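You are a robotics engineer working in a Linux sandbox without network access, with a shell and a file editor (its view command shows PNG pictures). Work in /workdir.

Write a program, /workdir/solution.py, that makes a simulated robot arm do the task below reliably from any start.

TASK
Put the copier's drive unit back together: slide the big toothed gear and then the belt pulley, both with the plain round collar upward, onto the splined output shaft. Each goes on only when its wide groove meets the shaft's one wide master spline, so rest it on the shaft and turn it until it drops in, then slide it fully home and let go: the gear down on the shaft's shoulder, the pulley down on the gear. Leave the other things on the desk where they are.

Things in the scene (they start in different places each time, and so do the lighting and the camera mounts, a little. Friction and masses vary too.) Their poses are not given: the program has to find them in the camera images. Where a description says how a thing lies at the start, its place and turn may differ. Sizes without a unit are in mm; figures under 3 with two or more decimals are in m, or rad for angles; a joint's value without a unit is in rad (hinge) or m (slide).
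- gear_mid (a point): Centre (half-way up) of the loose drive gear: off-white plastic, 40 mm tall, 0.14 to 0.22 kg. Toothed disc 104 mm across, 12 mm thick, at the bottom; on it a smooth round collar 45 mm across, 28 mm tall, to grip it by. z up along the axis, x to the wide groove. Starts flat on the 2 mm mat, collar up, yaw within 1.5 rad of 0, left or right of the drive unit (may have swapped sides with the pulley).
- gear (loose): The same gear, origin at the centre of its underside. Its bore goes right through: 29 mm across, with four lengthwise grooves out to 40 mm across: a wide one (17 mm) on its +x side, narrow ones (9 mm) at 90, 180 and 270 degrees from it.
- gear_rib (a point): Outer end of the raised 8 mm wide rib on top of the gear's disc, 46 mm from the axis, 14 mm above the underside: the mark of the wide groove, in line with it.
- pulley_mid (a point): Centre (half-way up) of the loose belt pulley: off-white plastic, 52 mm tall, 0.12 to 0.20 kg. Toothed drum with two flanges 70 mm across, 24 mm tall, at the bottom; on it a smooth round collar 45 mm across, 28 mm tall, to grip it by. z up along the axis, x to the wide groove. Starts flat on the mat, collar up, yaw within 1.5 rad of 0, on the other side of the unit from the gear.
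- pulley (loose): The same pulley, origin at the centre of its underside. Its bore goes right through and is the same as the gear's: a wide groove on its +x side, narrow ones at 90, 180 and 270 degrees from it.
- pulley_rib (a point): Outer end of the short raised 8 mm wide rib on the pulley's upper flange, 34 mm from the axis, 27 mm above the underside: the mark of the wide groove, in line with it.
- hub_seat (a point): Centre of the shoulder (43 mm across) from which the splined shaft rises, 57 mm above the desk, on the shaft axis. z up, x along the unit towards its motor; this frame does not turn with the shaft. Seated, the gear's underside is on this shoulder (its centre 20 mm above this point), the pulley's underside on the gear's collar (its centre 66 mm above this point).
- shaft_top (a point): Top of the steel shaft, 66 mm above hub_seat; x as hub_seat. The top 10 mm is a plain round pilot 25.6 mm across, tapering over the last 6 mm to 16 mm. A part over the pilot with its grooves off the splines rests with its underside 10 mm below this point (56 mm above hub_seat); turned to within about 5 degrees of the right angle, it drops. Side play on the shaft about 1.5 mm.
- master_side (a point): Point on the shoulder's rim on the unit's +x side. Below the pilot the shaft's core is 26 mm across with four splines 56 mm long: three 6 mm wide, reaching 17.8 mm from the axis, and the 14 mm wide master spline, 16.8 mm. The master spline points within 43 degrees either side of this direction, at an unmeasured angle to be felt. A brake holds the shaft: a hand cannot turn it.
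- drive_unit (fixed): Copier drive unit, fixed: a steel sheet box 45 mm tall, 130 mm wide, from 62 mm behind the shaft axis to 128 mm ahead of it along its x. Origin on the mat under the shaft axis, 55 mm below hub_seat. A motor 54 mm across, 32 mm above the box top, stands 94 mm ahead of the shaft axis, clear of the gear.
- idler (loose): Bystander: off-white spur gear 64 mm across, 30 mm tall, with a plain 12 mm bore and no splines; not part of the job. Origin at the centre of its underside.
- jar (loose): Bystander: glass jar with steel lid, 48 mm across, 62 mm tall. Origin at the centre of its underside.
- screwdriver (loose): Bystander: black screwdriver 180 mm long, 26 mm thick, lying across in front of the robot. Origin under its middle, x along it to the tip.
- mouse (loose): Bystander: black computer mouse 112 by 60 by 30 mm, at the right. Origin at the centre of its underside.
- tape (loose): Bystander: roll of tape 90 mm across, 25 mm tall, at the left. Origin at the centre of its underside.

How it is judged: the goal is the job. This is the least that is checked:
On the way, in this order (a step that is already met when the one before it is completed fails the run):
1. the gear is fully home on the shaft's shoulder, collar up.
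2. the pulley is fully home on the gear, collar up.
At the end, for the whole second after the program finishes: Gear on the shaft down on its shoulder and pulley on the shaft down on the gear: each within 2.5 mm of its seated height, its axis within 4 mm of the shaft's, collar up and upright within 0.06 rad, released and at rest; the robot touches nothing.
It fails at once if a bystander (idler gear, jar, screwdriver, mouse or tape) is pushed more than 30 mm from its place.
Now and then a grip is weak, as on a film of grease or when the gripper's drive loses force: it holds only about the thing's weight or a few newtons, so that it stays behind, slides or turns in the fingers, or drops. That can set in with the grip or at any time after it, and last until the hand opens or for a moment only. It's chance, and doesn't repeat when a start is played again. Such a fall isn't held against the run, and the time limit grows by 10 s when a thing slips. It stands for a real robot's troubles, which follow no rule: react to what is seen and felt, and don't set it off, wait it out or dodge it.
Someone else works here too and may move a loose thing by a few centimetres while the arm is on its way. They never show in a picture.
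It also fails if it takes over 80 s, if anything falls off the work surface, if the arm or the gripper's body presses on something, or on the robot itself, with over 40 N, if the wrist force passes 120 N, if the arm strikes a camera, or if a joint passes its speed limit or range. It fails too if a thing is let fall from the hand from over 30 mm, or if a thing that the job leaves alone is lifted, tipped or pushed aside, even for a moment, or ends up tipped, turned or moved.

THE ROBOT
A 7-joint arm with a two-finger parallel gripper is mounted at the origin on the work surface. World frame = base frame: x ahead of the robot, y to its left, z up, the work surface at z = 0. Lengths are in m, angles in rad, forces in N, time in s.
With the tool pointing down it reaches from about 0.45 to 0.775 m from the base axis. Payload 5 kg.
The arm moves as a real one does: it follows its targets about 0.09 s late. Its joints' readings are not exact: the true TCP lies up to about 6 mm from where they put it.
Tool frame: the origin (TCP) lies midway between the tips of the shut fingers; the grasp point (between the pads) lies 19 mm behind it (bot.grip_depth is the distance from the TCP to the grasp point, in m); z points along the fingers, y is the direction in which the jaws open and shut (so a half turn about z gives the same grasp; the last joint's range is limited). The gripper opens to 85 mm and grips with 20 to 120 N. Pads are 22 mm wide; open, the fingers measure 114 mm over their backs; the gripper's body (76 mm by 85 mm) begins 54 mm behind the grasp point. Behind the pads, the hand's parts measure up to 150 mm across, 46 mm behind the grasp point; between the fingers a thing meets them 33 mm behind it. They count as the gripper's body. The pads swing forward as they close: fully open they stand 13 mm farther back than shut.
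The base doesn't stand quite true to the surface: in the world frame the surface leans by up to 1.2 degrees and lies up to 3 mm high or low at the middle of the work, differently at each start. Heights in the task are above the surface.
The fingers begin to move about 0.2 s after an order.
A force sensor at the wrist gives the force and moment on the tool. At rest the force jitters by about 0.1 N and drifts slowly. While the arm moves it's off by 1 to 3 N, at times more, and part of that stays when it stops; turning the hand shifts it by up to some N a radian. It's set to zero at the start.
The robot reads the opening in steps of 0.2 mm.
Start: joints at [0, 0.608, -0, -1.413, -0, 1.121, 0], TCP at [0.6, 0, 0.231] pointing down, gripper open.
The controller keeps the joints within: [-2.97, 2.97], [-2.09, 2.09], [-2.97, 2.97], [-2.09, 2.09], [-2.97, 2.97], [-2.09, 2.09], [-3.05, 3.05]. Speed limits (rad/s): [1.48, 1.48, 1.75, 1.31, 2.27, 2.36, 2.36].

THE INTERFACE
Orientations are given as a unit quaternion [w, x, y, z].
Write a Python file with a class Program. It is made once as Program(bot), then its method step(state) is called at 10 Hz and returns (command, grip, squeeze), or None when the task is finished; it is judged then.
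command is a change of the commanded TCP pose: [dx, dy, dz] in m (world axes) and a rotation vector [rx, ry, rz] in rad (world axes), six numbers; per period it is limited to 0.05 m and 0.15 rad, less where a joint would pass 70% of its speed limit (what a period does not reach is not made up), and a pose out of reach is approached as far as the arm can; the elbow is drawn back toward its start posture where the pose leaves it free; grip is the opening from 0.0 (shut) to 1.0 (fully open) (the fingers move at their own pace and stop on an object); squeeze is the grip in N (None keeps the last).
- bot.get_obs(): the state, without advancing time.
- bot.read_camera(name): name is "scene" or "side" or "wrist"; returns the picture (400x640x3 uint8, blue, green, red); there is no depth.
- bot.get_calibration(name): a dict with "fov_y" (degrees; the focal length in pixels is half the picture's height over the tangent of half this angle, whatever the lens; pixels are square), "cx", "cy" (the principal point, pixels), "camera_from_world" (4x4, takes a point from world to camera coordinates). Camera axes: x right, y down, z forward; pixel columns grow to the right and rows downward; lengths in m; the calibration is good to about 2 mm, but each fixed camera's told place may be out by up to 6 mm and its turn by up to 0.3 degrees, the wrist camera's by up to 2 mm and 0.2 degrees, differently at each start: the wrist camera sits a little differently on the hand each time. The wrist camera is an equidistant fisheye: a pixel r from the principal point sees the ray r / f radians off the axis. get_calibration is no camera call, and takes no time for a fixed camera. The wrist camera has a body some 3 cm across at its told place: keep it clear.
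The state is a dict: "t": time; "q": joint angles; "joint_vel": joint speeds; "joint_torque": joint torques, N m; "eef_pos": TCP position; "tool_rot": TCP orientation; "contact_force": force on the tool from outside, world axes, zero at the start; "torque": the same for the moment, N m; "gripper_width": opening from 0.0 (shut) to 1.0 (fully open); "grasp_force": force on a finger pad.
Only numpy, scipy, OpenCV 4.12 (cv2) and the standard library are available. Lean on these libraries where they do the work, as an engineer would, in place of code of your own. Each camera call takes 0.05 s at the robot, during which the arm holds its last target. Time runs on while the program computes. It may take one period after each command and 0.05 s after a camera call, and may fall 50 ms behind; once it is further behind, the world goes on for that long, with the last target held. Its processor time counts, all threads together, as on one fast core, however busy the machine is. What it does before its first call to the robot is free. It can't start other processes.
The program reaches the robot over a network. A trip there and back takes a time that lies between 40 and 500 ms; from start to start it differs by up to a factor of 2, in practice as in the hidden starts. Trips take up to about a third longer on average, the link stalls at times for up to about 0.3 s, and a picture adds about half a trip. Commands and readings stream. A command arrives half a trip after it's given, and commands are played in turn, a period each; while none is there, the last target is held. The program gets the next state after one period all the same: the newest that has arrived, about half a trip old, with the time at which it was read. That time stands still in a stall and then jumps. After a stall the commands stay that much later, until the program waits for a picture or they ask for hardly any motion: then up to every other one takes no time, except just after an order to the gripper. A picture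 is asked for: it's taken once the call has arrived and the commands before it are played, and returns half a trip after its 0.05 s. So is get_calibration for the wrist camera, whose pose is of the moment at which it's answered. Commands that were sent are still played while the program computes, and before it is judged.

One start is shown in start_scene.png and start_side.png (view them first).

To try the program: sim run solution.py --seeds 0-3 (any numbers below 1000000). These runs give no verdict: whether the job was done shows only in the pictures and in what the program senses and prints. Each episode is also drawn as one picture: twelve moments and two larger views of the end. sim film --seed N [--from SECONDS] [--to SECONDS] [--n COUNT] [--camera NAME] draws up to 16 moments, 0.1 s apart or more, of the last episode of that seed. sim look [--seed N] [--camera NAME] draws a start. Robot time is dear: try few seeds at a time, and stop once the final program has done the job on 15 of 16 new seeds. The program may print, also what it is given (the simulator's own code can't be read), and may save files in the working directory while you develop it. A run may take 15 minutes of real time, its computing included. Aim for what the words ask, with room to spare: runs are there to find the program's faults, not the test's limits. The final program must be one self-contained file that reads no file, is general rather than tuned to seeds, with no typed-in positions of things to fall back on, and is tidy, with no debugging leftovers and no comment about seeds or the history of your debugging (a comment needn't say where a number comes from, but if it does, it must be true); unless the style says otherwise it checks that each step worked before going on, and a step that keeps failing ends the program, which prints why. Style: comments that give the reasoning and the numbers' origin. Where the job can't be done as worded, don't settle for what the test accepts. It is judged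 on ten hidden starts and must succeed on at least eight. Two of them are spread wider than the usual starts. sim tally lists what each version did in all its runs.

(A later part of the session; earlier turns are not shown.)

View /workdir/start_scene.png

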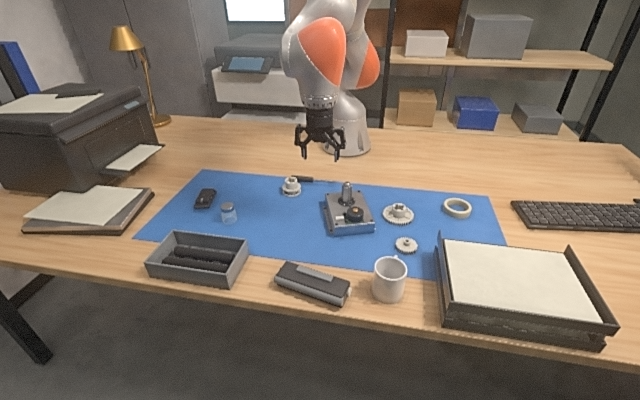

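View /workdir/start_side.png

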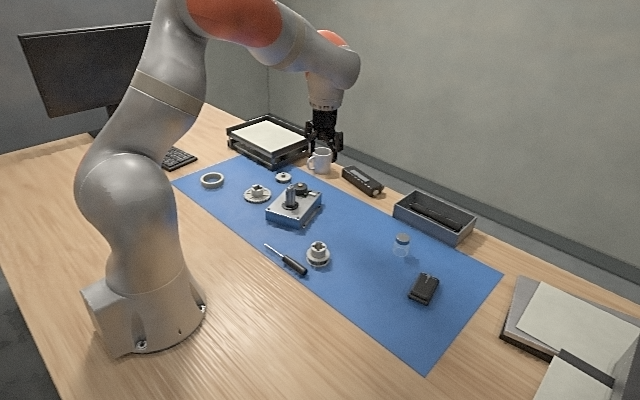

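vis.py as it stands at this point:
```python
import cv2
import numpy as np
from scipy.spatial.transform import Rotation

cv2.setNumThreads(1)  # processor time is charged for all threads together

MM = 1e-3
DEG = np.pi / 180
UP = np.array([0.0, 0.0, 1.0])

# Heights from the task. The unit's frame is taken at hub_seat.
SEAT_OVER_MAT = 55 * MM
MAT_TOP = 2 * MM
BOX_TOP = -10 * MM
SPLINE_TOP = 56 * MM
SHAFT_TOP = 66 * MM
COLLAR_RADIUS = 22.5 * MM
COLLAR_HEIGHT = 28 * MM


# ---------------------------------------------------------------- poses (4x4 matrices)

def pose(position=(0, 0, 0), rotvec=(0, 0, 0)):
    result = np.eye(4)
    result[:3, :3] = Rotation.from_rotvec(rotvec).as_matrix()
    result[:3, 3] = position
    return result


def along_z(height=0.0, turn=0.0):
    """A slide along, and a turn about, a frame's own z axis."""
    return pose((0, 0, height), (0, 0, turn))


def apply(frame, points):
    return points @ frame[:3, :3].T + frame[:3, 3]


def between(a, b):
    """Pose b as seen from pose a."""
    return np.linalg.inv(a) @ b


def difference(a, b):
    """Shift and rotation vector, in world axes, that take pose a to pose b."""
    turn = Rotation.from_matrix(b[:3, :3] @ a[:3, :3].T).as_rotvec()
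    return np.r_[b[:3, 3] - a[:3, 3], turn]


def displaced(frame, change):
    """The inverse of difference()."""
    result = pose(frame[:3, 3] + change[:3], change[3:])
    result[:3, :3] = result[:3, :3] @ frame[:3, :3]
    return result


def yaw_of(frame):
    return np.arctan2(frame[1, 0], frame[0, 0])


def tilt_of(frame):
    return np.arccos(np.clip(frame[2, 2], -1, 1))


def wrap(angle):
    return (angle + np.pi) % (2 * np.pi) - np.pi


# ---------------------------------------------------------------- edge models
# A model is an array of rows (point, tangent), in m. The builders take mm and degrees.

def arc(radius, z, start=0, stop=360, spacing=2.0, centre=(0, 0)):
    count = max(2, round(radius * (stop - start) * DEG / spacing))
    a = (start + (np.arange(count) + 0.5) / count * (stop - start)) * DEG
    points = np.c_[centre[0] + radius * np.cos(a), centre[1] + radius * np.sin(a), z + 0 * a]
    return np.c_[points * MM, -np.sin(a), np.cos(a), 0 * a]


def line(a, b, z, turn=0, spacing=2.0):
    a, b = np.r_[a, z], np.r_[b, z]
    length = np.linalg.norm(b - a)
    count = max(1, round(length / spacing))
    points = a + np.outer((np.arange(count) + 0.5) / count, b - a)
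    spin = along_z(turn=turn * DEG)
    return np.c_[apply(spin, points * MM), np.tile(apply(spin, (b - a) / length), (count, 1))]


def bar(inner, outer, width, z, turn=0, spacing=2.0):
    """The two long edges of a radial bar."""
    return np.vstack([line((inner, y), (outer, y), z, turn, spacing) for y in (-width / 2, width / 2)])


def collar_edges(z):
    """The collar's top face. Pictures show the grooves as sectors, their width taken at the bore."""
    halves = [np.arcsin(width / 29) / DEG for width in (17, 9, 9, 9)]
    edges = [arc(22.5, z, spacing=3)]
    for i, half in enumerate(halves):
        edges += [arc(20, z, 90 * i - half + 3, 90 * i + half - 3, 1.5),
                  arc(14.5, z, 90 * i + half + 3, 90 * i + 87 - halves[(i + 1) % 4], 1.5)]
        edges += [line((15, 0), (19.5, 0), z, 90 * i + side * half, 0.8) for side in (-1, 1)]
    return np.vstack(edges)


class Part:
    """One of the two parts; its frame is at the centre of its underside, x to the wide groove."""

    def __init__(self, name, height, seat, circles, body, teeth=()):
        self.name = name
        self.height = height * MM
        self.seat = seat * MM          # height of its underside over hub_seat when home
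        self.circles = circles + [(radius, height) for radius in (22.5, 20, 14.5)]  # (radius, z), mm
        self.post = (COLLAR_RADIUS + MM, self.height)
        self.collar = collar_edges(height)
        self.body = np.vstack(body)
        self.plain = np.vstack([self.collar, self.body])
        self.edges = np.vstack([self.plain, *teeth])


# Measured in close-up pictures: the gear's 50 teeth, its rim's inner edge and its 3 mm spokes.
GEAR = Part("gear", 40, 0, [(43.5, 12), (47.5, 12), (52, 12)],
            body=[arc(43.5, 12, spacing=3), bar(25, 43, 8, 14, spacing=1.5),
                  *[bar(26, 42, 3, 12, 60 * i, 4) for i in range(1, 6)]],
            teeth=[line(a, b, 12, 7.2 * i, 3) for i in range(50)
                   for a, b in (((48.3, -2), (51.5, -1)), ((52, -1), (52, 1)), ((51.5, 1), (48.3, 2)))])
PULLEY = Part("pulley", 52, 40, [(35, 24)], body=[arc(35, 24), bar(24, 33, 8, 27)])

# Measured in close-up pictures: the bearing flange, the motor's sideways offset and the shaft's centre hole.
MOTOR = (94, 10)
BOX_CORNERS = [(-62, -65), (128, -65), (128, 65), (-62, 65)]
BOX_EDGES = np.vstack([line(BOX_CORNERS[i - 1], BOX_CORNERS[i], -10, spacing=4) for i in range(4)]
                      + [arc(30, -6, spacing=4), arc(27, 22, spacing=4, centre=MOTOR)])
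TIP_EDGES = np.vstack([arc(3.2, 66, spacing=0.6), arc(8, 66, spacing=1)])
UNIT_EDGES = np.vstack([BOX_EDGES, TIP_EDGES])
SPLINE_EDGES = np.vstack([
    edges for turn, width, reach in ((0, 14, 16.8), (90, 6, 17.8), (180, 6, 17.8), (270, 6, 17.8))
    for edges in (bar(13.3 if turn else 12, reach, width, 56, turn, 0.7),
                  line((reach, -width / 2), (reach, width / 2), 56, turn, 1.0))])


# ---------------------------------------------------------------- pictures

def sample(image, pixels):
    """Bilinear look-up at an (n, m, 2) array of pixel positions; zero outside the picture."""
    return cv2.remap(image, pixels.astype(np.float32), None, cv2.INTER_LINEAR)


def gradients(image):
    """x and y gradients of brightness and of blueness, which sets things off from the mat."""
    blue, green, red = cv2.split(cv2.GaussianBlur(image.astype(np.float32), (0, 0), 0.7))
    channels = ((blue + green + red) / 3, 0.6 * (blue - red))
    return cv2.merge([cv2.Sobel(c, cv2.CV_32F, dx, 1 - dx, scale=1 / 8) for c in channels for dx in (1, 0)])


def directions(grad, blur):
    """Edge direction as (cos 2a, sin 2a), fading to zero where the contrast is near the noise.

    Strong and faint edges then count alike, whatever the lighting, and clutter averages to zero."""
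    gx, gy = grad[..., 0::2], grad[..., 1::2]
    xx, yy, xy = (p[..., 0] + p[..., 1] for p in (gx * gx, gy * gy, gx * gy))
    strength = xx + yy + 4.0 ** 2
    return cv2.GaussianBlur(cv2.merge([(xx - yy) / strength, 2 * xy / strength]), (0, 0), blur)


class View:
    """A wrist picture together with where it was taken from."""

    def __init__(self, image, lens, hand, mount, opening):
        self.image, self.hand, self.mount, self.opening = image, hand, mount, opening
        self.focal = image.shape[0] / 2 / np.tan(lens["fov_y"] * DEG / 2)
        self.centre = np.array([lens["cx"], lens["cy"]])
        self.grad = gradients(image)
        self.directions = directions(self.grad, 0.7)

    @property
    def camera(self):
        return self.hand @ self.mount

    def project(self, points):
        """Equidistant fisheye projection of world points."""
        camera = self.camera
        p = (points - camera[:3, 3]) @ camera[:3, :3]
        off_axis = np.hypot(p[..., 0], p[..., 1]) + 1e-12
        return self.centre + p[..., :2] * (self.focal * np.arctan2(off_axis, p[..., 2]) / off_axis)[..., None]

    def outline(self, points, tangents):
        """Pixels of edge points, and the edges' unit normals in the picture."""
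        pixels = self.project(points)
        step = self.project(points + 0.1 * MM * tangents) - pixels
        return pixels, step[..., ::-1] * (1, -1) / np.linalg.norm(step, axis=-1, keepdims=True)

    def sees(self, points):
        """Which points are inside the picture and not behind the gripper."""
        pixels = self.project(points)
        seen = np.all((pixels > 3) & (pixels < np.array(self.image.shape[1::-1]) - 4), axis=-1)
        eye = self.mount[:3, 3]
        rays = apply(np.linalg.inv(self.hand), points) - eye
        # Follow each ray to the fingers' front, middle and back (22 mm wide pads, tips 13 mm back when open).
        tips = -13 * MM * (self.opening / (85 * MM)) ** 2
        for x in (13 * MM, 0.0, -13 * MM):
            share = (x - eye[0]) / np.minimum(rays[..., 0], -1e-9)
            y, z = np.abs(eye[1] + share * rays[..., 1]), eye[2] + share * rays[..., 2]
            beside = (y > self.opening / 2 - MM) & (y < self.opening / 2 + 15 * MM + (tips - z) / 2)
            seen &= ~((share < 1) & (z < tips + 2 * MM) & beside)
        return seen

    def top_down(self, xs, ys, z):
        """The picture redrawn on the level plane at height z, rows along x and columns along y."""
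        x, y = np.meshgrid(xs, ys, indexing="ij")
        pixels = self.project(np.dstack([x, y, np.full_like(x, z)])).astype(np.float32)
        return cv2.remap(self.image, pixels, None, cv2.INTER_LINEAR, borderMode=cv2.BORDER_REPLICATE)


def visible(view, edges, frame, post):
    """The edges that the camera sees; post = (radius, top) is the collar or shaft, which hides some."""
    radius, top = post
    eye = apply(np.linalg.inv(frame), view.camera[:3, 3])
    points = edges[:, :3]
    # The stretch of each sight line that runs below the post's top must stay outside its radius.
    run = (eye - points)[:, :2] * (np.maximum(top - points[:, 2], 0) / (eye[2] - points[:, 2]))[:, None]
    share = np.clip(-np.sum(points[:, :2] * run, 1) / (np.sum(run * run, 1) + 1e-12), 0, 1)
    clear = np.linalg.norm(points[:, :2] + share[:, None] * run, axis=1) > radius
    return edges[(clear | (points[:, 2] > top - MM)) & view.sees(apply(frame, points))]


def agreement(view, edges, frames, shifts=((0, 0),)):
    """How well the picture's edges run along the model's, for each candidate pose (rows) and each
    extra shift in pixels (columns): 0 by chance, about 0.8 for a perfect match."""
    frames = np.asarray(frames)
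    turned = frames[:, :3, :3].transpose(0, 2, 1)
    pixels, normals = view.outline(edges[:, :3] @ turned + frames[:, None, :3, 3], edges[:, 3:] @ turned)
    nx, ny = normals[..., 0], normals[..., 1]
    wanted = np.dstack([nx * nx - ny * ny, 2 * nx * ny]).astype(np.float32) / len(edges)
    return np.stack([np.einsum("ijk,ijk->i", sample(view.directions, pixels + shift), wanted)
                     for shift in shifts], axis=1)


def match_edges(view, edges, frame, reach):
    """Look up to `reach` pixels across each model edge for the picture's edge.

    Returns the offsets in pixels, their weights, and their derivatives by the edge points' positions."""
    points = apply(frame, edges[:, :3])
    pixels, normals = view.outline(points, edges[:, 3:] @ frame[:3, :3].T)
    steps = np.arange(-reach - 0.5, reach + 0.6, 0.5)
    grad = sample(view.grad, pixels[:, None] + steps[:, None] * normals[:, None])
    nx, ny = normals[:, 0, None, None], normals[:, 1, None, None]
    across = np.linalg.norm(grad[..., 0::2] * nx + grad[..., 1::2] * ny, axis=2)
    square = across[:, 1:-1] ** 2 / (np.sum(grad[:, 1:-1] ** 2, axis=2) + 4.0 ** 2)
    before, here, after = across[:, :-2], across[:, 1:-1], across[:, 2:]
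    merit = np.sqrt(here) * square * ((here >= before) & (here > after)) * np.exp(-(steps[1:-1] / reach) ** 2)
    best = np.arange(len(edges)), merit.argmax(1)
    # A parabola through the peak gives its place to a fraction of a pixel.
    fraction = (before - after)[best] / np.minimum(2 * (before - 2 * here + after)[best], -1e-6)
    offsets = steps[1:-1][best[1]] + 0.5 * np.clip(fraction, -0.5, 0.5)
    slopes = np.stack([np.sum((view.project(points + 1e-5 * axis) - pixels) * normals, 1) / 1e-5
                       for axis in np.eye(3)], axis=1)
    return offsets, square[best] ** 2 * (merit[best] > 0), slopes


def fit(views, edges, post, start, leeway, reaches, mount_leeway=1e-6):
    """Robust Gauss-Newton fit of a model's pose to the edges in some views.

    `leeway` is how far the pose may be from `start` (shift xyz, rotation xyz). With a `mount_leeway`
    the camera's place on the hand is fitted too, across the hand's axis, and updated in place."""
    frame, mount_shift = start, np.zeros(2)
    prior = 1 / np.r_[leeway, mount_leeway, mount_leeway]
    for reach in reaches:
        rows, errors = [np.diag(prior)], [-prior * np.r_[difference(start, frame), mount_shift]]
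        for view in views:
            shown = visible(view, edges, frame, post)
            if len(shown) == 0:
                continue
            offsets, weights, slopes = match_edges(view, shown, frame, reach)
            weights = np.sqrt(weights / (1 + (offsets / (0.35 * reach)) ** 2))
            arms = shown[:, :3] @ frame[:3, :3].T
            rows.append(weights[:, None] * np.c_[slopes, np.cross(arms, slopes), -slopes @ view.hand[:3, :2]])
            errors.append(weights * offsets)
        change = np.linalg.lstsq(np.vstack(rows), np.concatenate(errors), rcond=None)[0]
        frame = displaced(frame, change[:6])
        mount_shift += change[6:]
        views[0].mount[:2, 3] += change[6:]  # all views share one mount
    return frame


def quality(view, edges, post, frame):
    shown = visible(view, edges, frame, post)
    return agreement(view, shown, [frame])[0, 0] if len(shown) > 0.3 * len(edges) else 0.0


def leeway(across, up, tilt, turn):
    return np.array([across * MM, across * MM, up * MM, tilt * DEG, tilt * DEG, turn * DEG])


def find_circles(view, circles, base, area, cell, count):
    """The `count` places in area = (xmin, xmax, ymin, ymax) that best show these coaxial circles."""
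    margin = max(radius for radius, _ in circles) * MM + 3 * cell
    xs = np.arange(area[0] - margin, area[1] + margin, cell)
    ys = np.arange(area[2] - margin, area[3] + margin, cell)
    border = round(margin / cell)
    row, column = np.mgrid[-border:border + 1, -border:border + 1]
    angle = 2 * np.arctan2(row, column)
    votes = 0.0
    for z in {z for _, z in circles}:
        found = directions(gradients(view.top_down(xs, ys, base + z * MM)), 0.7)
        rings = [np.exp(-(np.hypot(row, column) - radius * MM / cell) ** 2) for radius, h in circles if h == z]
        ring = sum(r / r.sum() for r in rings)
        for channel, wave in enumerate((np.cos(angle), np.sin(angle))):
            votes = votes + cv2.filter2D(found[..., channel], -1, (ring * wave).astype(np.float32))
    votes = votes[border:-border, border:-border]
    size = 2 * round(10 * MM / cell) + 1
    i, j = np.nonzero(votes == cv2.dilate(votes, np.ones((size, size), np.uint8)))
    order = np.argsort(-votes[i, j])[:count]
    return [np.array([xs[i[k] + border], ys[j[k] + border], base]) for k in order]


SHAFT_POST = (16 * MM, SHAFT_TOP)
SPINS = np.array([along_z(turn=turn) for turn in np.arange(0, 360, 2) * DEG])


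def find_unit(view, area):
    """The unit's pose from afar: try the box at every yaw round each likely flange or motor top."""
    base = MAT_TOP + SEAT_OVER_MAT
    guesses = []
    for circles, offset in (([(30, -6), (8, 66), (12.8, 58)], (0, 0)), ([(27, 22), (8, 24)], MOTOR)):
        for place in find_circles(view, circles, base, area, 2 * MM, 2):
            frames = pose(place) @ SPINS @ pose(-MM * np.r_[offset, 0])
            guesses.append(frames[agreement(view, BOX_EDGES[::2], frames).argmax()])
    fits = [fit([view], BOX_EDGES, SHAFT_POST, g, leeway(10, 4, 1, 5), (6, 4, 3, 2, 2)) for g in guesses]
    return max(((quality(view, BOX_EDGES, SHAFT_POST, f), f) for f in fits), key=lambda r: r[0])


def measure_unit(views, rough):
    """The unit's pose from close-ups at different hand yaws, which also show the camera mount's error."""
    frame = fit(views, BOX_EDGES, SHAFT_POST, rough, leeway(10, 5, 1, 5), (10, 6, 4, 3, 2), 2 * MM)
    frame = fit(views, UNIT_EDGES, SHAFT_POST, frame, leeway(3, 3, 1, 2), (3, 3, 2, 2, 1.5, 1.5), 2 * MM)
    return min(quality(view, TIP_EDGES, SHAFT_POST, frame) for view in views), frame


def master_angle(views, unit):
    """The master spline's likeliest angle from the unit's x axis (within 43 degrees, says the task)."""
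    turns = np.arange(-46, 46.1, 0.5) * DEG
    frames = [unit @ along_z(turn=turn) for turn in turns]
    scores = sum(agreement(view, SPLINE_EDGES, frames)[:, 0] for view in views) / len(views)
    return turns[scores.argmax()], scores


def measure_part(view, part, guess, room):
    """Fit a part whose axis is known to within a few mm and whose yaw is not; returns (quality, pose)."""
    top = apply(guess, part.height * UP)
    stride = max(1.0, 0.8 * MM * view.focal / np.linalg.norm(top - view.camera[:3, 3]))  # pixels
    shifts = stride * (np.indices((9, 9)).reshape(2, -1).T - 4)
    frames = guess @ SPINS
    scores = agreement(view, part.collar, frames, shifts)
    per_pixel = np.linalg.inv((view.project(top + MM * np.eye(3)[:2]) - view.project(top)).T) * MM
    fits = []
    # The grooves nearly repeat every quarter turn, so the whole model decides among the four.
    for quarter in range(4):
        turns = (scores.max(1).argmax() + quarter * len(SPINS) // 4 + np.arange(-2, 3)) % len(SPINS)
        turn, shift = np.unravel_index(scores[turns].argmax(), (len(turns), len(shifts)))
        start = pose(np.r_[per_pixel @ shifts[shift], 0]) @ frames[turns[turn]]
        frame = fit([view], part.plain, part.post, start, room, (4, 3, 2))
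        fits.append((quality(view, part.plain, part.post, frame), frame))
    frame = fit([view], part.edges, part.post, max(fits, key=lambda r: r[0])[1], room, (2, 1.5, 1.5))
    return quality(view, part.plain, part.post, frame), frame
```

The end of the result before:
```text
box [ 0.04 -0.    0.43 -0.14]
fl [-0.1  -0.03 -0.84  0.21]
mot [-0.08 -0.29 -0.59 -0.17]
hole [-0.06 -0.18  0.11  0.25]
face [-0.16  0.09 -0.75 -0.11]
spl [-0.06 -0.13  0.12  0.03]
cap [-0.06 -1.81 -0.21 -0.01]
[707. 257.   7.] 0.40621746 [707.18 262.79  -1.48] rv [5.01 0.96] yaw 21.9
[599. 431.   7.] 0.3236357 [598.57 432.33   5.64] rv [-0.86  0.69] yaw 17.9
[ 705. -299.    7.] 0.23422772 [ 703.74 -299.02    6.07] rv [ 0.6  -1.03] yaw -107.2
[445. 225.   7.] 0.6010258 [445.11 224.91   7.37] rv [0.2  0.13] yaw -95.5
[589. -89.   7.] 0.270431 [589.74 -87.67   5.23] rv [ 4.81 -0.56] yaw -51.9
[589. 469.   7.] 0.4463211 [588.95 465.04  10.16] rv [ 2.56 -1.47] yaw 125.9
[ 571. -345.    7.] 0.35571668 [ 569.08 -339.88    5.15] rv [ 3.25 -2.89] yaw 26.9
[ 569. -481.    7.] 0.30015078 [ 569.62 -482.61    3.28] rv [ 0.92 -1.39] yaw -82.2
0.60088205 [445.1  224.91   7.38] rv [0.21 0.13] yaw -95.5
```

```bash
cd /workdir; python3 - <<'E'
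s=open('vis.py').read()
s=s.replace("arc(30, -6, spacing=4), arc(27, 22,","arc(30, -6.5, spacing=4), arc(27, 18.5,").replace("([(30, -6), (8, 66), (12.8, 58)], (0, 0)), ([(27, 22), (8, 24)], MOTOR)","([(30, -6.5), (8, 66)], (0, 0)), ([(27, 18.5), (8, 22)], MOTOR)")
s=s.replace("arc(3.2, 66, spacing=0.6), arc(8, 66, spacing=1)","arc(3.3, 66, spacing=0.6), arc(8, 65.5, spacing=1)")
s=s.replace('''    def top_down(self, xs, ys, z):
        """The picture redrawn on the level plane at height z, rows along x and columns along y."""
        x, y = np.meshgrid(xs, ys, indexing="ij")
        pixels = self.project(np.dstack([x, y, np.full_like(x, z)])).astype(np.float32)
''','''    def top_down(self, plane, xs, ys):
        """The picture redrawn on the xy plane of a frame, rows along x and columns along y."""
        x, y = np.meshgrid(xs, ys, indexing="ij")
        pixels = self.project(apply(plane, np.dstack([x, y, 0 * x]))).astype(np.float32)
''')
a=s.index('def find_circles');b=s.index('SHAFT_POST = ')
s=s[:a]+'''def find_circles(view, circles, plane, extent, cell, count):
    """The `count` poses on a plane, within +-extent (x, y) of its origin, that best show these coaxial circles."""
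    border = round(max(radius for radius, _ in circles) * MM / cell) + 3
    xs, ys = (cell * np.arange(-round(e / cell) - border, round(e / cell) + border + 1) for e in extent)
    row, column = np.mgrid[-border:border + 1, -border:border + 1]
    angle = 2 * np.arctan2(row, column)
    votes = 0.0
    for z in {z for _, z in circles}:
        found = directions(gradients(view.top_down(plane @ along_z(z * MM), xs, ys)), 0.7)
        rings = [np.exp(-(np.hypot(row, column) - radius * MM / cell) ** 2) for radius, h in circles if h == z]
        ring = sum(r / r.sum() for r in rings)
        for channel, wave in enumerate((np.cos(angle), np.sin(angle))):
            votes = votes + cv2.filter2D(found[..., channel], -1, (ring * wave).astype(np.float32))
    votes = votes[border:-border, border:-border]
    size = 2 * round(8 * MM / cell) + 1
    i, j = np.nonzero(votes == cv2.dilate(votes, np.ones((size, size), np.uint8)))
    best = np.argsort(-votes[i, j])[:count]
    return [plane @ pose((xs[i[k] + border], ys[j[k] + border], 0)) for k in best]


'''+s[b:]
s=s.replace("def find_unit(view, area):","def find_unit(view):").replace("    base = MAT_TOP + SEAT_OVER_MAT\n","    plane = pose((WORK_MIDDLE, 0, MAT_TOP + SEAT_OVER_MAT))\n").replace("circles, base, area, 2 * MM, 2):","circles, plane, WORK_EXTENT, 2 * MM, 2):").replace("pose(place) @ SPINS","place @ SPINS")
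s=s.replace("COLLAR_HEIGHT = 28 * MM\n","""
# The area searched: what the arm can reach in front of it, with a margin.
WORK_MIDDLE = 0.57
WORK_EXTENT = (0.22, 0.54)
""")
s=s.replace("circles, body, teeth=()","circles, face, body, teeth=()").replace("        self.body = np","        self.face = np.vstack([arc(*circle, spacing=5) for circle in face])  # points on off-white plastic\n        self.body = np")
s=s.replace("(52, 12)],\n","(52, 12)], face=[(45.5, 12), (34, 12)],\n").replace("[(35, 24)], body","[(35, 24)], face=[(31, 24), (26, 24)], body")
s=s.replace("turns[scores.argmax()], scores","turns[scores.argmax()]")
s+='''

def off_white(view, part, frame):
    """Whether the part's face would lie on pixels that aren't blue: a quick test that weeds out guesses."""
    face = visible(view, part.face, frame, part.post)
    if len(face) < 0.3 * len(part.face):
        return False
    blue, _, red = sample(view.image, view.project(apply(frame, face[:, :3]))[None])[0].T.astype(float)
    return np.mean((blue - red < 0.07 * (blue + red)) & (red > 50)) > 0.85


def best_part(view, part, guesses, room, enough):
    """The best (quality, pose) from fitting the guesses in turn, until one is good enough."""
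    best = (0.0, None)
    for guess in guesses:
        if off_white(view, part, guess):
            best = max(best, measure_part(view, part, guess, room), key=lambda r: r[0])
            if best[0] > enough:
                break
    return best
'''
open('vis.py','w').write(s)
E
cat > ctl.py <<'E'


# ---------------------------------------------------------------- the job

PERIOD = 0.1
DOWN = pose(rotvec=(np.pi, 0, 0))   # the hand pointing down, its camera on the +x side

FULL_OPENING = 85 * MM
OPENING = 63 * MM        # 9 mm to spare on each side of a collar, and slimmer than wide open among bystanders
HELD_OPENING = 39 * MM   # a gripped collar reads about 43 mm, the splined shaft at most 36
SQUEEZE = 45.0           # N; ample for 2 N parts, yet a jammed part slides in the pads before the wrist limit
# The TCP goes this far below the collar's top. That leaves 9 mm between the shaft's top and the inside
# of the hand (52 mm behind the TCP) when the gear is home.
GRIP_DEPTH = 17 * MM
LOWEST_TCP = SHAFT_TOP - 49 * MM     # over hub_seat: keeps 3 mm of that even if the gear rides up in the pads
CARRY_HEIGHT = SHAFT_TOP + 20 * MM   # of a part's underside; clears the shaft even if it sags in the pads
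TRAVEL_HEIGHT = SHAFT_TOP + 40 * MM  # of the empty hand; 14 mm over the finished stack

# Measured: the arm meets a contact with about 20 N/mm. Readings come late, so what bounds the force is
# how far the command may lead the last reported position.
LEAD = 3.5 * MM
GENTLE_LEAD = 1.3 * MM
TOUCH = 5.0              # N; above the sensor's 1 to 3 N error while moving
PRELOAD = 8.0            # N on the spline ends while turning

# Edge agreement is 0.55 to 0.85 for a true close-up match and under 0.3 for a false one.
SURE, LIKELY = 0.5, 0.38
ATTEMPTS = 5


class Setback(Exception):
    """A step didn't work, but the part can be looked for and taken again."""


class Failure(Exception):
    """The job can't go on."""


def upright(frame):
    """The frame with the same origin and z axis whose x axis points ahead."""
    return frame @ along_z(turn=-yaw_of(frame))


class Program:
    """The job is a generator: each `yield` gives the hand's commanded pose for one period."""

    def __init__(self, bot):
        self.bot = bot
        self.state = None
        self.target = None        # the commanded hand pose
        self.opening = OPENING
        self.lens = self.mount = None
        self.unit = None          # pose of hub_seat
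        self.master = 0.0         # angle of the master spline in the unit's frame
        self.held = None          # pose of the gripped part in the hand
        self.bias = np.zeros(3)   # the force reading with nothing touched
        self.job = self.run()

    def step(self, state):
        self.state = state
        if self.target is None:
            self.target = self.hand
        try:
            goal = next(self.job)
        except StopIteration:
            return None
        except Failure as why:
            print(f"Stopped at {self.state['t']:.1f} s: {why}")
            return None
        command, self.target = difference(self.target, goal), goal
        return command, self.opening / FULL_OPENING, SQUEEZE

    # ------------------------------------------------------------ senses

    @property
    def hand(self):
        turn = Rotation.from_quat(self.state["tool_rot"], scalar_first=True)
        return pose(self.state["eef_pos"], turn.as_rotvec())

    @property
    def width(self):
        return self.state["gripper_width"] * FULL_OPENING

    @property
    def force(self):
        return self.state["contact_force"] - self.bias

    @property
    def still(self):
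        return np.abs(self.state["joint_vel"]).max() < 0.015   # rad/s; the readings jitter by 0.003

    def check_grip(self):
        if self.held is not None and self.width < HELD_OPENING:
            raise Setback("it slipped out of the fingers")

    def look(self):
        """A wrist picture with the arm at rest. Also zeroes the force, so take it with nothing touched."""
        yield from self.settle()
        image = self.bot.read_camera("wrist")
        if self.lens is None:
            self.lens = self.bot.get_calibration("wrist")
            self.state = self.bot.get_obs()
            self.mount = np.linalg.inv(self.lens["camera_from_world"] @ self.hand)
        self.state = self.bot.get_obs()
        self.bias = self.state["contact_force"]
        return View(image, self.lens, self.hand, self.mount, self.width)

    # ------------------------------------------------------------ motion

    def settle(self):
        """Wait until the readings show the arm at its target, or at rest for a second short of it."""
        resting_since = self.state["t"]
        while True:
            yield self.target
            miss = difference(self.hand, self.target)
            if not self.still:
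                resting_since = self.state["t"]
            elif np.linalg.norm(miss[:3]) < 0.6 * MM and np.linalg.norm(miss[3:]) < 0.3 * DEG:
                return
            if self.state["t"] > resting_since + 1.0:
                self.target = self.hand   # the controller dropped some of the motion, or is out of reach
                return

    def move(self, goal):
        """A smooth straight move, slow enough for the controller to drop none of it."""
        start = self.target
        change = difference(start, goal)
        # The long way round when the short one would wind the last joint through its stop.
        outward = abs(np.hypot(*goal[:2, 3]) - np.hypot(*start[:2, 3]))   # this works the slow elbow
        length = np.linalg.norm(change[:3])
        seconds = max(length / 0.25, outward / 0.12, np.linalg.norm(change[3:]) / 0.95, 1.8 * length ** 0.5)
        steps = max(1, int(np.ceil(seconds / PERIOD)))
        for share in np.arange(1, steps + 1) / steps:
            self.check_grip()
            yield displaced(start, change * share ** 2 * (3 - 2 * share))

    def rise(self, height):
        """Straight up until the TCP is at least this high over hub_seat."""
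        short = height - between(self.unit, self.target)[2, 3]
        if short > MM:
            yield from self.move(pose(short * self.unit[:3, 2]) @ self.target)

    def lower(self, distance, gentle_after=np.inf, speed=0.03):
        """Feel the way along the fingers, giving way to side forces. Returns whether something was met."""
        start, axis = self.target[:3, 3], self.target[:3, 2]
        sent = 0.0
        last_headway = self.state["t"]
        while True:
            self.check_grip()
            reached = (self.hand[:3, 3] - start) @ axis
            push = -self.force @ axis
            if push > TOUCH:
                # Go back to about where the touch began.
                yield pose((reached - sent - (push - TOUCH) / 30 * MM) * axis) @ self.target
                return True
            if reached > distance - 0.3 * MM or self.state["t"] > last_headway + 1.5:
                return False
            limit = min(distance, reached + LEAD, max(gentle_after, reached + GENTLE_LEAD))
            advance = np.clip(limit - sent, 0, speed * PERIOD)
            if advance > 0.05 * MM:
                last_headway = self.state["t"]
            sent += advance
            yield pose(advance * axis + self.give_way(axis)) @ self.target

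    def give_way(self, axis):
        """A small step with the side force, so that the shaft centres the part (stiffness about 10 N/mm)."""
        side = self.force - (self.force @ axis) * axis
        size = np.linalg.norm(side)
        return side / max(size, 1e-9) * np.clip((size - 2.5) * 0.025 * MM, 0, 0.3 * MM)

    def let_go(self):
        self.held = None
        self.opening = OPENING
        since = self.state["t"]
        while self.width < OPENING - 3 * MM:
            if self.state["t"] > since + 3:
                raise Failure("the fingers don't open")
            yield self.target

    # ------------------------------------------------------------ finding things

    def survey_unit(self):
        """Find the unit from high up, then measure the shaft from close by. Returns the view from high up."""
        for side in (0.0, 0.1, -0.1):
            yield from self.move(pose((WORK_MIDDLE, side, 0.33)) @ DOWN)
            overview = yield from self.look()
            score, rough = find_unit(overview)
            if score < LIKELY:
                continue
            views = []
            for turn in (0.7, -0.7):
                above = pose(apply(rough, (SHAFT_TOP + 28 * MM) * UP), (0, 0, turn))
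                yield from self.move(above @ DOWN)
                views.append((yield from self.look()))
            score, self.unit = measure_unit(views, rough)
            if score > LIKELY:
                self.master = master_angle(views, self.unit)
                return overview
        raise Failure("the drive unit's shaft can't be found")

    def support(self, place, height):
        """The frame parallel to the desk, which leans as the unit does, under a place and `height` over hub_seat."""
        level = upright(self.unit)
        x, y, _ = apply(np.linalg.inv(level), place)
        return level @ pose((x, y, height))

    def spot(self, view, part, place, extent, cell):
        """Search a view for a part on the shaft, or on the mat or the box within +-extent of a place."""
        def guesses():
            yield from find_circles(view, part.circles, self.support(place, -SEAT_OVER_MAT), extent, cell, 12)
            yield from (self.unit @ along_z(height) for height in (part.seat, SPLINE_TOP))
            yield from find_circles(view, part.circles, self.unit @ pose((33 * MM, 0, BOX_TOP)), (0.1, 0.07), cell, 3)

        return best_part(view, part, guesses(), leeway(5, 5, 2, 5), SURE)

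    def survey(self, part, view):
        """Where a part roughly is: from the given view if it shows there, else from new ones."""
        middle = np.array([WORK_MIDDLE, 0, 0])
        best = (0.0, None)
        for side in ([None] if view else []) + [0.0, 0.28, -0.28]:
            if side is not None:
                yield from self.rise(TRAVEL_HEIGHT)
                yield from self.move(pose((WORK_MIDDLE - abs(side) / 5, side, 0.33 - abs(side) / 4)) @ DOWN)
                view = yield from self.look()
            best = max(best, self.spot(view, part, middle, WORK_EXTENT, 2 * MM), key=lambda r: r[0])
            if best[0] > LIKELY:
                return best[1]
        raise Failure(f"the {part.name} isn't to be seen standing collar up")

    def inspect(self, part, expected):
        """Take a close-up of a loose part, which someone may have moved by some centimetres."""
        view = yield from self.look()
        score, found = best_part(view, part, [expected], leeway(5, 5, 2, 5), SURE)
        if score < SURE:
            score, found = self.spot(view, part, expected[:3, 3], (0.09, 0.09), 1.25 * MM)
        if score < LIKELY:
            raise Setback("it isn't where it was expected")
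        return found

    def inspect_held(self, part):
        """Measure how the part sits in the hand. Returns how far it has slid along the fingers."""
        view = yield from self.look()
        self.check_grip()
        guesses = [view.hand @ self.held @ along_z(slid * MM) for slid in (0, -4, -8, -12, 4, 8)]
        score, found = best_part(view, part, guesses, leeway(5, 5, 3, 5), SURE)
        if score < LIKELY:
            return 0.0   # the fingers still feel it, so keep the last measurement and rely on touch
        before, self.held = self.held, between(view.hand, found)
        return abs(self.held[2, 3] - before[2, 3])

    def is_home(self, part, found):
        on_shaft = between(self.unit, found)
        return (np.hypot(*on_shaft[:2, 3]) < 4 * MM and abs(on_shaft[2, 3] - part.seat) < 2.5 * MM
                and tilt_of(on_shaft) < 0.06)

    # ------------------------------------------------------------ handling

    def grip_pose(self, part, found):
        """Where the hand grips, turned so that the rest of the turn to the master spline leaves it near yaw 0."""
        turn = wrap(yaw_of(self.unit) + self.master - yaw_of(found))
        return upright(found) @ along_z(part.height - GRIP_DEPTH, -0.6 * turn) @ DOWN

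    def pick(self, part, found):
        """Grip a part that has just been seen from above, and lift it."""
        standoff = along_z(-GRIP_DEPTH - 3 * MM)   # the open fingertips are then 10 mm over the collar
        for _ in range(4):
            yield from self.move(self.grip_pose(part, found) @ standoff)
            found = yield from self.inspect(part, found)
            grip = self.grip_pose(part, found)
            if np.linalg.norm(between(self.target, grip)[:2, 3]) < 4 * MM:
                break
            yield from self.move(self.target @ along_z(-20 * MM))
        else:
            raise Setback("it keeps moving")
        yield from self.move(grip @ along_z(-GRIP_DEPTH + 3 * MM))
        if (yield from self.lower(GRIP_DEPTH - 3 * MM)):
            raise Setback("the fingers landed on something")

        self.opening = 0.0
        since = self.state["t"]
        while self.state["grasp_force"] < 0.7 * SQUEEZE and self.state["t"] < since + 1.2:
            yield self.target
        if self.state["grasp_force"] < 0.7 * SQUEEZE or not HELD_OPENING < self.width < 50 * MM:
            raise Setback("the fingers have no firm hold")
        self.held = between(self.hand, found)
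        self.held[1, 3] = 0.0   # the jaws centre it

        # A short lift first: a part that doesn't come along properly can be put back without a fall.
        yield from self.move(grip @ along_z(-12 * MM))
        slid = yield from self.inspect_held(part)
        if slid > 3 * MM:
            yield from self.lower(12 * MM - slid, gentle_after=0.0)
            raise Setback("it slides in the fingers")

    def holding_at(self, height, turn):
        """The hand pose that puts the held part on the shaft's axis at this height and angle."""
        return self.unit @ along_z(height, turn) @ np.linalg.inv(self.held)

    def part_on_shaft(self, hand):
        return between(self.unit, hand @ self.held)

    def slide_down(self, height):
        """Lower the held part towards a height where it may land, and 3 mm on. Returns whether it landed."""
        gap = self.part_on_shaft(self.target)[2, 3] - height
        room = between(self.unit, self.target)[2, 3] - LOWEST_TCP
        return (yield from self.lower(min(gap + 3 * MM, room), gentle_after=gap))

    def turn_until_it_drops(self, stops):
        """Keep the part pressed on the spline ends and turn it through `stops` until the pressure goes."""
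        axis = self.unit[:3, 2]
        while stops:
            self.check_grip()
            push = self.force @ axis
            if push < 2.0:
                self.master = yaw_of(self.part_on_shaft(self.target))
                return
            left = stops[0] - yaw_of(self.part_on_shaft(self.target))
            if abs(left) < 0.1 * DEG:
                stops.pop(0)
            # 1.2 degrees a period: what is turned before a reading arrives stays inside the 10 degree window.
            spin = along_z(np.clip((push - PRELOAD) * 0.008, -0.1, 0.5) * MM, np.clip(left, -1.2 * DEG, 1.2 * DEG))
            yield pose(self.give_way(axis)) @ self.unit @ spin @ between(self.unit, self.target)
        raise Setback("it doesn't drop in at any angle")

    def put_on(self, part):
        """Carry the held part to the shaft, find the master spline and slide the part home."""
        yield from self.rise(CARRY_HEIGHT + self.held[2, 3])
        yield from self.move(self.holding_at(CARRY_HEIGHT, self.master))
        yield from self.inspect_held(part)
        yield from self.move(self.holding_at(SHAFT_TOP + 3 * MM, self.master))

        # The pictures suggest an angle, but only touch decides: try round it first, then the whole range.
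        way = -1 if self.master > 0 else 1
        stops = [self.master - way * 10 * DEG, way * 50 * DEG, -way * 50 * DEG]
        while (yield from self.slide_down(SPLINE_TOP - MM)):
            yield from self.turn_until_it_drops(stops)

        yield from self.slide_down(part.seat)
        for wiggle in (2.5, -5, 2.5):
            if self.part_on_shaft(self.target)[2, 3] < part.seat + 2 * MM:
                return
            # It has caught on the way: ease it off the spline's flank and go on.
            yield from self.move(self.unit @ along_z(MM, wiggle * DEG) @ between(self.unit, self.target))
            yield from self.slide_down(part.seat)
        if self.part_on_shaft(self.target)[2, 3] > part.seat + 2 * MM:
            raise Setback("it sticks on the shaft")

    def assemble(self, part, overview):
        """Put one part on and see that it is home; after a setback, look for it and start again."""
        expected = None
        for _ in range(ATTEMPTS):
            try:
                if expected is None:
                    expected = yield from self.survey(part, overview)
                    overview = None
                yield from self.rise(TRAVEL_HEIGHT)
                yield from self.move(self.support(expected[:3, 3], TRAVEL_HEIGHT) @ DOWN)
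                place, expected = expected, None
                expected = yield from self.inspect(part, place)
                if not self.is_home(part, expected):
                    yield from self.pick(part, expected)
                    yield from self.put_on(part)
                    expected = self.target @ self.held
                    yield from self.let_go()
                    yield from self.rise(TRAVEL_HEIGHT)
                    expected = yield from self.inspect(part, expected)
                if self.is_home(part, expected):
                    # The seated part shows where the master spline is, to within its play.
                    seen = yaw_of(between(self.unit, expected))
                    self.master = np.clip(self.master, seen - 4 * DEG, seen + 4 * DEG)
                    print(f"{self.state['t']:.1f} s: the {part.name} is home")
                    return
                raise Setback("it isn't fully home")
            except Setback as why:
                print(f"{self.state['t']:.1f} s: {part.name}: {why}")
                if self.held is not None:
                    expected = self.hand @ self.held
                yield from self.let_go()
        raise Failure(f"the {part.name} is still not on after {ATTEMPTS} attempts")

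    def run(self):
        overview = yield from self.survey_unit()
        for part in (GEAR, PULLEY):
            yield from self.assemble(part, overview)
E
cat > devtail.py <<'E'


import pickle as _pk, time as _tm, os as _os
np.set_printoptions(precision=2, suppress=True, linewidth=200)
def _show(f): return "None" if f is None else "%s tilt %s yaw %.1f" % (f[:3,3]*1000, f[:2,2]/DEG, yaw_of(f)/DEG)
_REC = {}
_bp, _mu, _fu = best_part, measure_unit, find_unit
def best_part(view, part, guesses, room, enough):
    t=_tm.process_time(); r = _bp(view, part, guesses, room, enough); p=_REC['p']
    print("  t%.1f v%d %s q%.2f %s | unit %s cpu %.2f" % (p.state['t'], view.idx, part.name, r[0], _show(r[1]), _show(between(p.unit, r[1])) if r[1] is not None else '', _tm.process_time()-t))
    p.fits.append((view.idx, part.name, r)); return r
def measure_unit(v, r):
    m=v[0].mount[:3,3].copy(); x=_mu(v,r); print("  unit q%.2f %s dm %s master %.1f %s"%(x[0],_show(x[1]),(v[0].mount[:3,3]-m)*1000, master_angle(v,x[1])/DEG,[round(master_angle([k],x[1])/DEG,1) for k in v])); return x
def find_unit(v):
    x=_fu(v); print("  rough q%.2f %s"%(x[0],_show(x[1]))); return x
_P = Program
class Program(_P):
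    def __init__(s, bot):
        super().__init__(bot); s.views=[]; s.log=[]; s.fits=[]; _REC['p']=s; s.name='data/r_%d.pkl'%(_tm.time()*1000); print(s.name)
    def look(s):
        v = yield from super().look(); v.idx=len(s.views)
        s.views.append((v.image, s.lens, v.hand, s.mount.copy(), v.opening, s.state['t'])); return v
    def lower(s, *a, **k):
        t=s.state['t']; r = yield from super().lower(*a, **k)
        print("  t%.1f-%.1f lower %s F %s" % (t, s.state['t'], r, s.force), _show(s.part_on_shaft(s.target)) if s.held is not None else '')
        return r
    def step(s, st):
        r = super().step(st); s.log.append((st, s.target, s.bias, s.held))
        if r is None or st['t']>78 and len(s.log)%10==0: _pk.dump(dict(views=s.views, log=s.log, fits=s.fits, unit=s.unit, master=s.master), open(s.name,'wb'))
        return r
E
cat > mk.sh <<'E'
cat head.py vis.py ctl.py > solution.py; cat solution.py devtail.py $1 > dev.py
E
echo '"""Doc."""' > head.py; sh mk.sh; sim run dev.py --seeds 0-1
```

```text
seed 0: ran (56.16 s, 0.97 s of it while the program computed)
  peaks (forces smoothed over 0.04 s; joint_speed as a share of its limit): {'wrist_N': 21.85, 'joint_speed': 0.69}
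  printed:
    data/r_1799215284692.pkl
      rough q0.81 [503.59 -40.52  61.25] tilt [ 0.93 -0.33] yaw -28.3
      unit q0.69 [505.96 -41.38  62.29] tilt [-0.03 -0.74] yaw -28.2 dm [1.53 0.32 0.  ] master -39.0 [np.float64(-39.0), np.float64(-40.0)]
      t11.0 v0 gear q0.49 [ 569.83 -353.99    1.55] tilt [ 0.09 -1.85] yaw 29.6 | unit [ 204.26 -246.08  -56.74] tilt [ 0.63 -0.93] yaw 57.8 cpu 0.51
      t14.4 v3 gear q0.71 [ 572.66 -353.24    3.5 ] tilt [ 0.21 -0.63] yaw 28.8 | unit [ 206.39 -244.05  -54.8 ] tilt [0.16 0.21] yaw 57.0 cpu 0.07
      t20.0 v4 gear q0.68 [ 573.34 -354.2     3.89] tilt [ 0.02 -0.41] yaw 28.9 | unit [ 207.44 -244.57  -54.4 ] tilt [-0.11  0.32] yaw 57.1 cpu 0.09
      t20.2-21.4 lower False F [-0.67  0.01  0.58] 
      t22.6 v5 gear q0.64 [ 573.4  -354.1    16.74] tilt [ 0.22 -0.18] yaw 29.1 | unit [ 207.37 -244.3   -41.55] tilt [-0.05  0.61] yaw 57.2 cpu 0.07
      t31.0 v6 gear q0.66 [505.54 -42.14 148.3 ] tilt [ 0.2  -1.25] yaw -67.2 | unit [-0.5   0.13 86.01] tilt [ 0.45 -0.34] yaw -39.1 cpu 0.09
      t31.3-33.9 lower False F [ 0.37  0.23 -0.04] [ 0.22 -0.13 52.  ] tilt [-0. -0.] yaw -39.0
      t33.9-38.7 lower True F [-0.86 -1.7  11.91] [ 0.87 -0.51  0.28] tilt [-0. -0.] yaw -39.0
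      t40.3 v7 gear q0.47 [505.93 -41.79  60.54] tilt [ 0.29 -1.27] yaw -67.3 | unit [ 0.17 -0.39 -1.75] tilt [ 0.54 -0.32] yaw -39.2 cpu 0.06
      t40.3 v7 gear q0.47 [505.94 -41.79  60.55] tilt [ 0.3  -1.26] yaw -67.3 | unit [ 0.18 -0.4  -1.73] tilt [ 0.53 -0.3 ] yaw -39.2 cpu 0.52
    40.3 s: the gear is home
      t40.3 v0 pulley q0.62 [445.77 223.87   9.35] tilt [-0.27  0.14] yaw -95.6 | unit [-178.02  204.75  -56.33] tilt [-0.63  0.66] yaw -67.4 cpu 0.17
      t44.3 v8 pulley q0.80 [446.8  222.    11.66] tilt [-0.15 -0.77] yaw -95.5 | unit [-176.24  203.61  -53.99] tilt [-0.09 -0.08] yaw -67.4 cpu 0.07
      t45.3 v9 pulley q0.83 [447.28 221.77  11.61] tilt [-0.01 -0.67] yaw -95.5 | unit [-175.71  203.64  -54.04] tilt [-0.02  0.07] yaw -67.3 cpu 0.07
      t45.5-46.8 lower False F [0.42 0.46 0.15] 
      t47.9 v10 pulley q0.75 [447.1  221.19  22.95] tilt [ 0.07 -0.53] yaw -95.5 | unit [-175.65  203.17  -42.7 ] tilt [-0.01  0.23] yaw -67.3 cpu 0.07
      t50.1 v11 pulley q0.62 [505.65 -42.12 148.  ] tilt [ 0.08 -0.95] yaw -67.1 | unit [-0.41  0.2  85.71] tilt [ 0.2  -0.13] yaw -38.9 cpu 0.08
      t50.4-52.3 lower False F [-0.23  0.1  -0.62] [ 0.04  0.   52.  ] tilt [0. 0.] yaw -39.0
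      t52.3-53.4 lower True F [-4.08  1.02 23.96] [ 0.06  0.   41.01] tilt [0. 0.] yaw -39.0
      t54.8 v12 pulley q0.70 [505.86 -41.94 103.56] tilt [ 0.34 -0.74] yaw -67.3 | unit [-0.06 -0.07 41.27] tilt [0.33 0.17] yaw -39.1 cpu 0.07
    54.8 s: the pulley is home
seed 1: ran (55.31 s, 0.97 s of it while the program computed)
  peaks (forces smoothed over 0.04 s; joint_speed as a share of its limit): {'wrist_N': 12.05, 'joint_speed': 0.69}
  printed:
    data/r_1799215284695.pkl
      rough q0.80 [572.03   0.36  58.3 ] tilt [ 1.31 -0.72] yaw 25.2
      unit q0.71 [574.07  -1.5   59.77] tilt [ 0.86 -0.01] yaw 25.3 dm [1.01 2.08 0.  ] master 25.5 [np.float64(26.0), np.float64(25.0)]
      t11.2 v0 gear q0.52 [ 523.27 -271.62    0.81] tilt [ 1.11 -0.43] yaw -19.2 | unit [-160.4  -223.01  -59.67] tilt [ 0.05 -0.49] yaw -44.5 cpu 0.20
      t15.1 v3 gear q0.68 [ 526.45 -268.96    4.04] tilt [ 1.25 -0.05] yaw -18.8 | unit [-156.43 -221.94  -56.39] tilt [ 0.34 -0.2 ] yaw -44.0 cpu 0.08
      t19.4 v4 gear q0.71 [ 527.37 -268.96    5.1 ] tilt [1.14 0.06] yaw -18.7 | unit [-155.62 -222.32  -55.32] tilt [ 0.28 -0.05] yaw -44.0 cpu 0.07
      t19.7-21.0 lower False F [ 0.06 -0.06 -0.06] 
      t22.1 v5 gear q0.77 [ 527.56 -268.97   17.27] tilt [ 1.49 -0.18] yaw -18.6 | unit [-155.62 -222.32  -43.14] tilt [ 0.5  -0.42] yaw -43.8 cpu 0.08
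      t27.3 v6 gear q0.64 [574.97  -1.24 145.34] tilt [ 1.31 -0.17] yaw 50.6 | unit [-0.23  0.42 85.57] tilt [ 0.34 -0.34] yaw 25.3 cpu 0.08
      t27.6-29.4 lower False F [0.04 0.27 0.11] [ 0.22 -0.08 52.  ] tilt [ 0. -0.] yaw 25.5
      t29.4-33.5 lower True F [-0.38  0.28  6.76] [ 0.9  -0.33 -0.77] tilt [ 0. -0.] yaw 25.5
      t35.1 v7 gear q0.51 [573.98  -1.65  57.78] tilt [ 1.33 -0.02] yaw 51.8 | unit [-0.12 -0.11 -1.99] tilt [ 0.42 -0.21] yaw 26.6 cpu 0.08
    35.1 s: the gear is home
      t35.1 v0 pulley q0.68 [533.31 206.17   5.91] tilt [1.03 0.7 ] yaw -18.6 | unit [ 52.49 204.85 -54.5 ] tilt [0.46 0.57] yaw -43.8 cpu 0.18
      t37.6 v8 pulley q0.79 [533.16 206.58   5.08] tilt [0.85 0.12] yaw -18.5 | unit [ 52.54 205.28 -55.34] tilt [0.05 0.12] yaw -43.7 cpu 0.07
      t40.3 v9 pulley q0.83 [533.55 207.08   5.57] tilt [ 1.15 -0.44] yaw -18.4 | unit [ 53.1  205.57 -54.84] tilt [ 0.08 -0.51] yaw -43.7 cpu 0.07
      t40.5-41.8 lower False F [-0.11 -0.35  0.1 ] 
      t43.1 v10 pulley q0.77 [533.4  206.96  17.33] tilt [ 1.6 -0.7] yaw -18.4 | unit [ 52.75 205.6  -43.08] tilt [ 0.37 -0.94] yaw -43.7 cpu 0.08
      t49.4 v11 pulley q0.65 [575.48  -0.62 143.89] tilt [ 0.93 -0.29] yaw 54.9 | unit [ 0.52  0.74 84.13] tilt [-0.06 -0.28] yaw 29.7 cpu 0.08
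      t49.8-51.6 lower False F [-0.86  0.05 -0.01] [ 0.13 -0.06 52.  ] tilt [ 0. -0.] yaw 25.5
      t51.6-52.6 lower True F [ 0.88  1.66 13.12] [ 0.21 -0.09 40.76] tilt [ 0. -0.] yaw 25.5
      t53.9 v12 pulley q0.72 [575.53  -0.9  100.24] tilt [0.98 0.09] yaw 51.0 | unit [ 1.04  0.19 40.49] tilt [0.15 0.04] yaw 25.7 cpu 0.08
    53.9 s: the pulley is home
seed 0 drawn, picture: /workdir/pics/film_4_0.png
seed 1 drawn, picture: /workdir/pics/film_4_1.png
2 run
```

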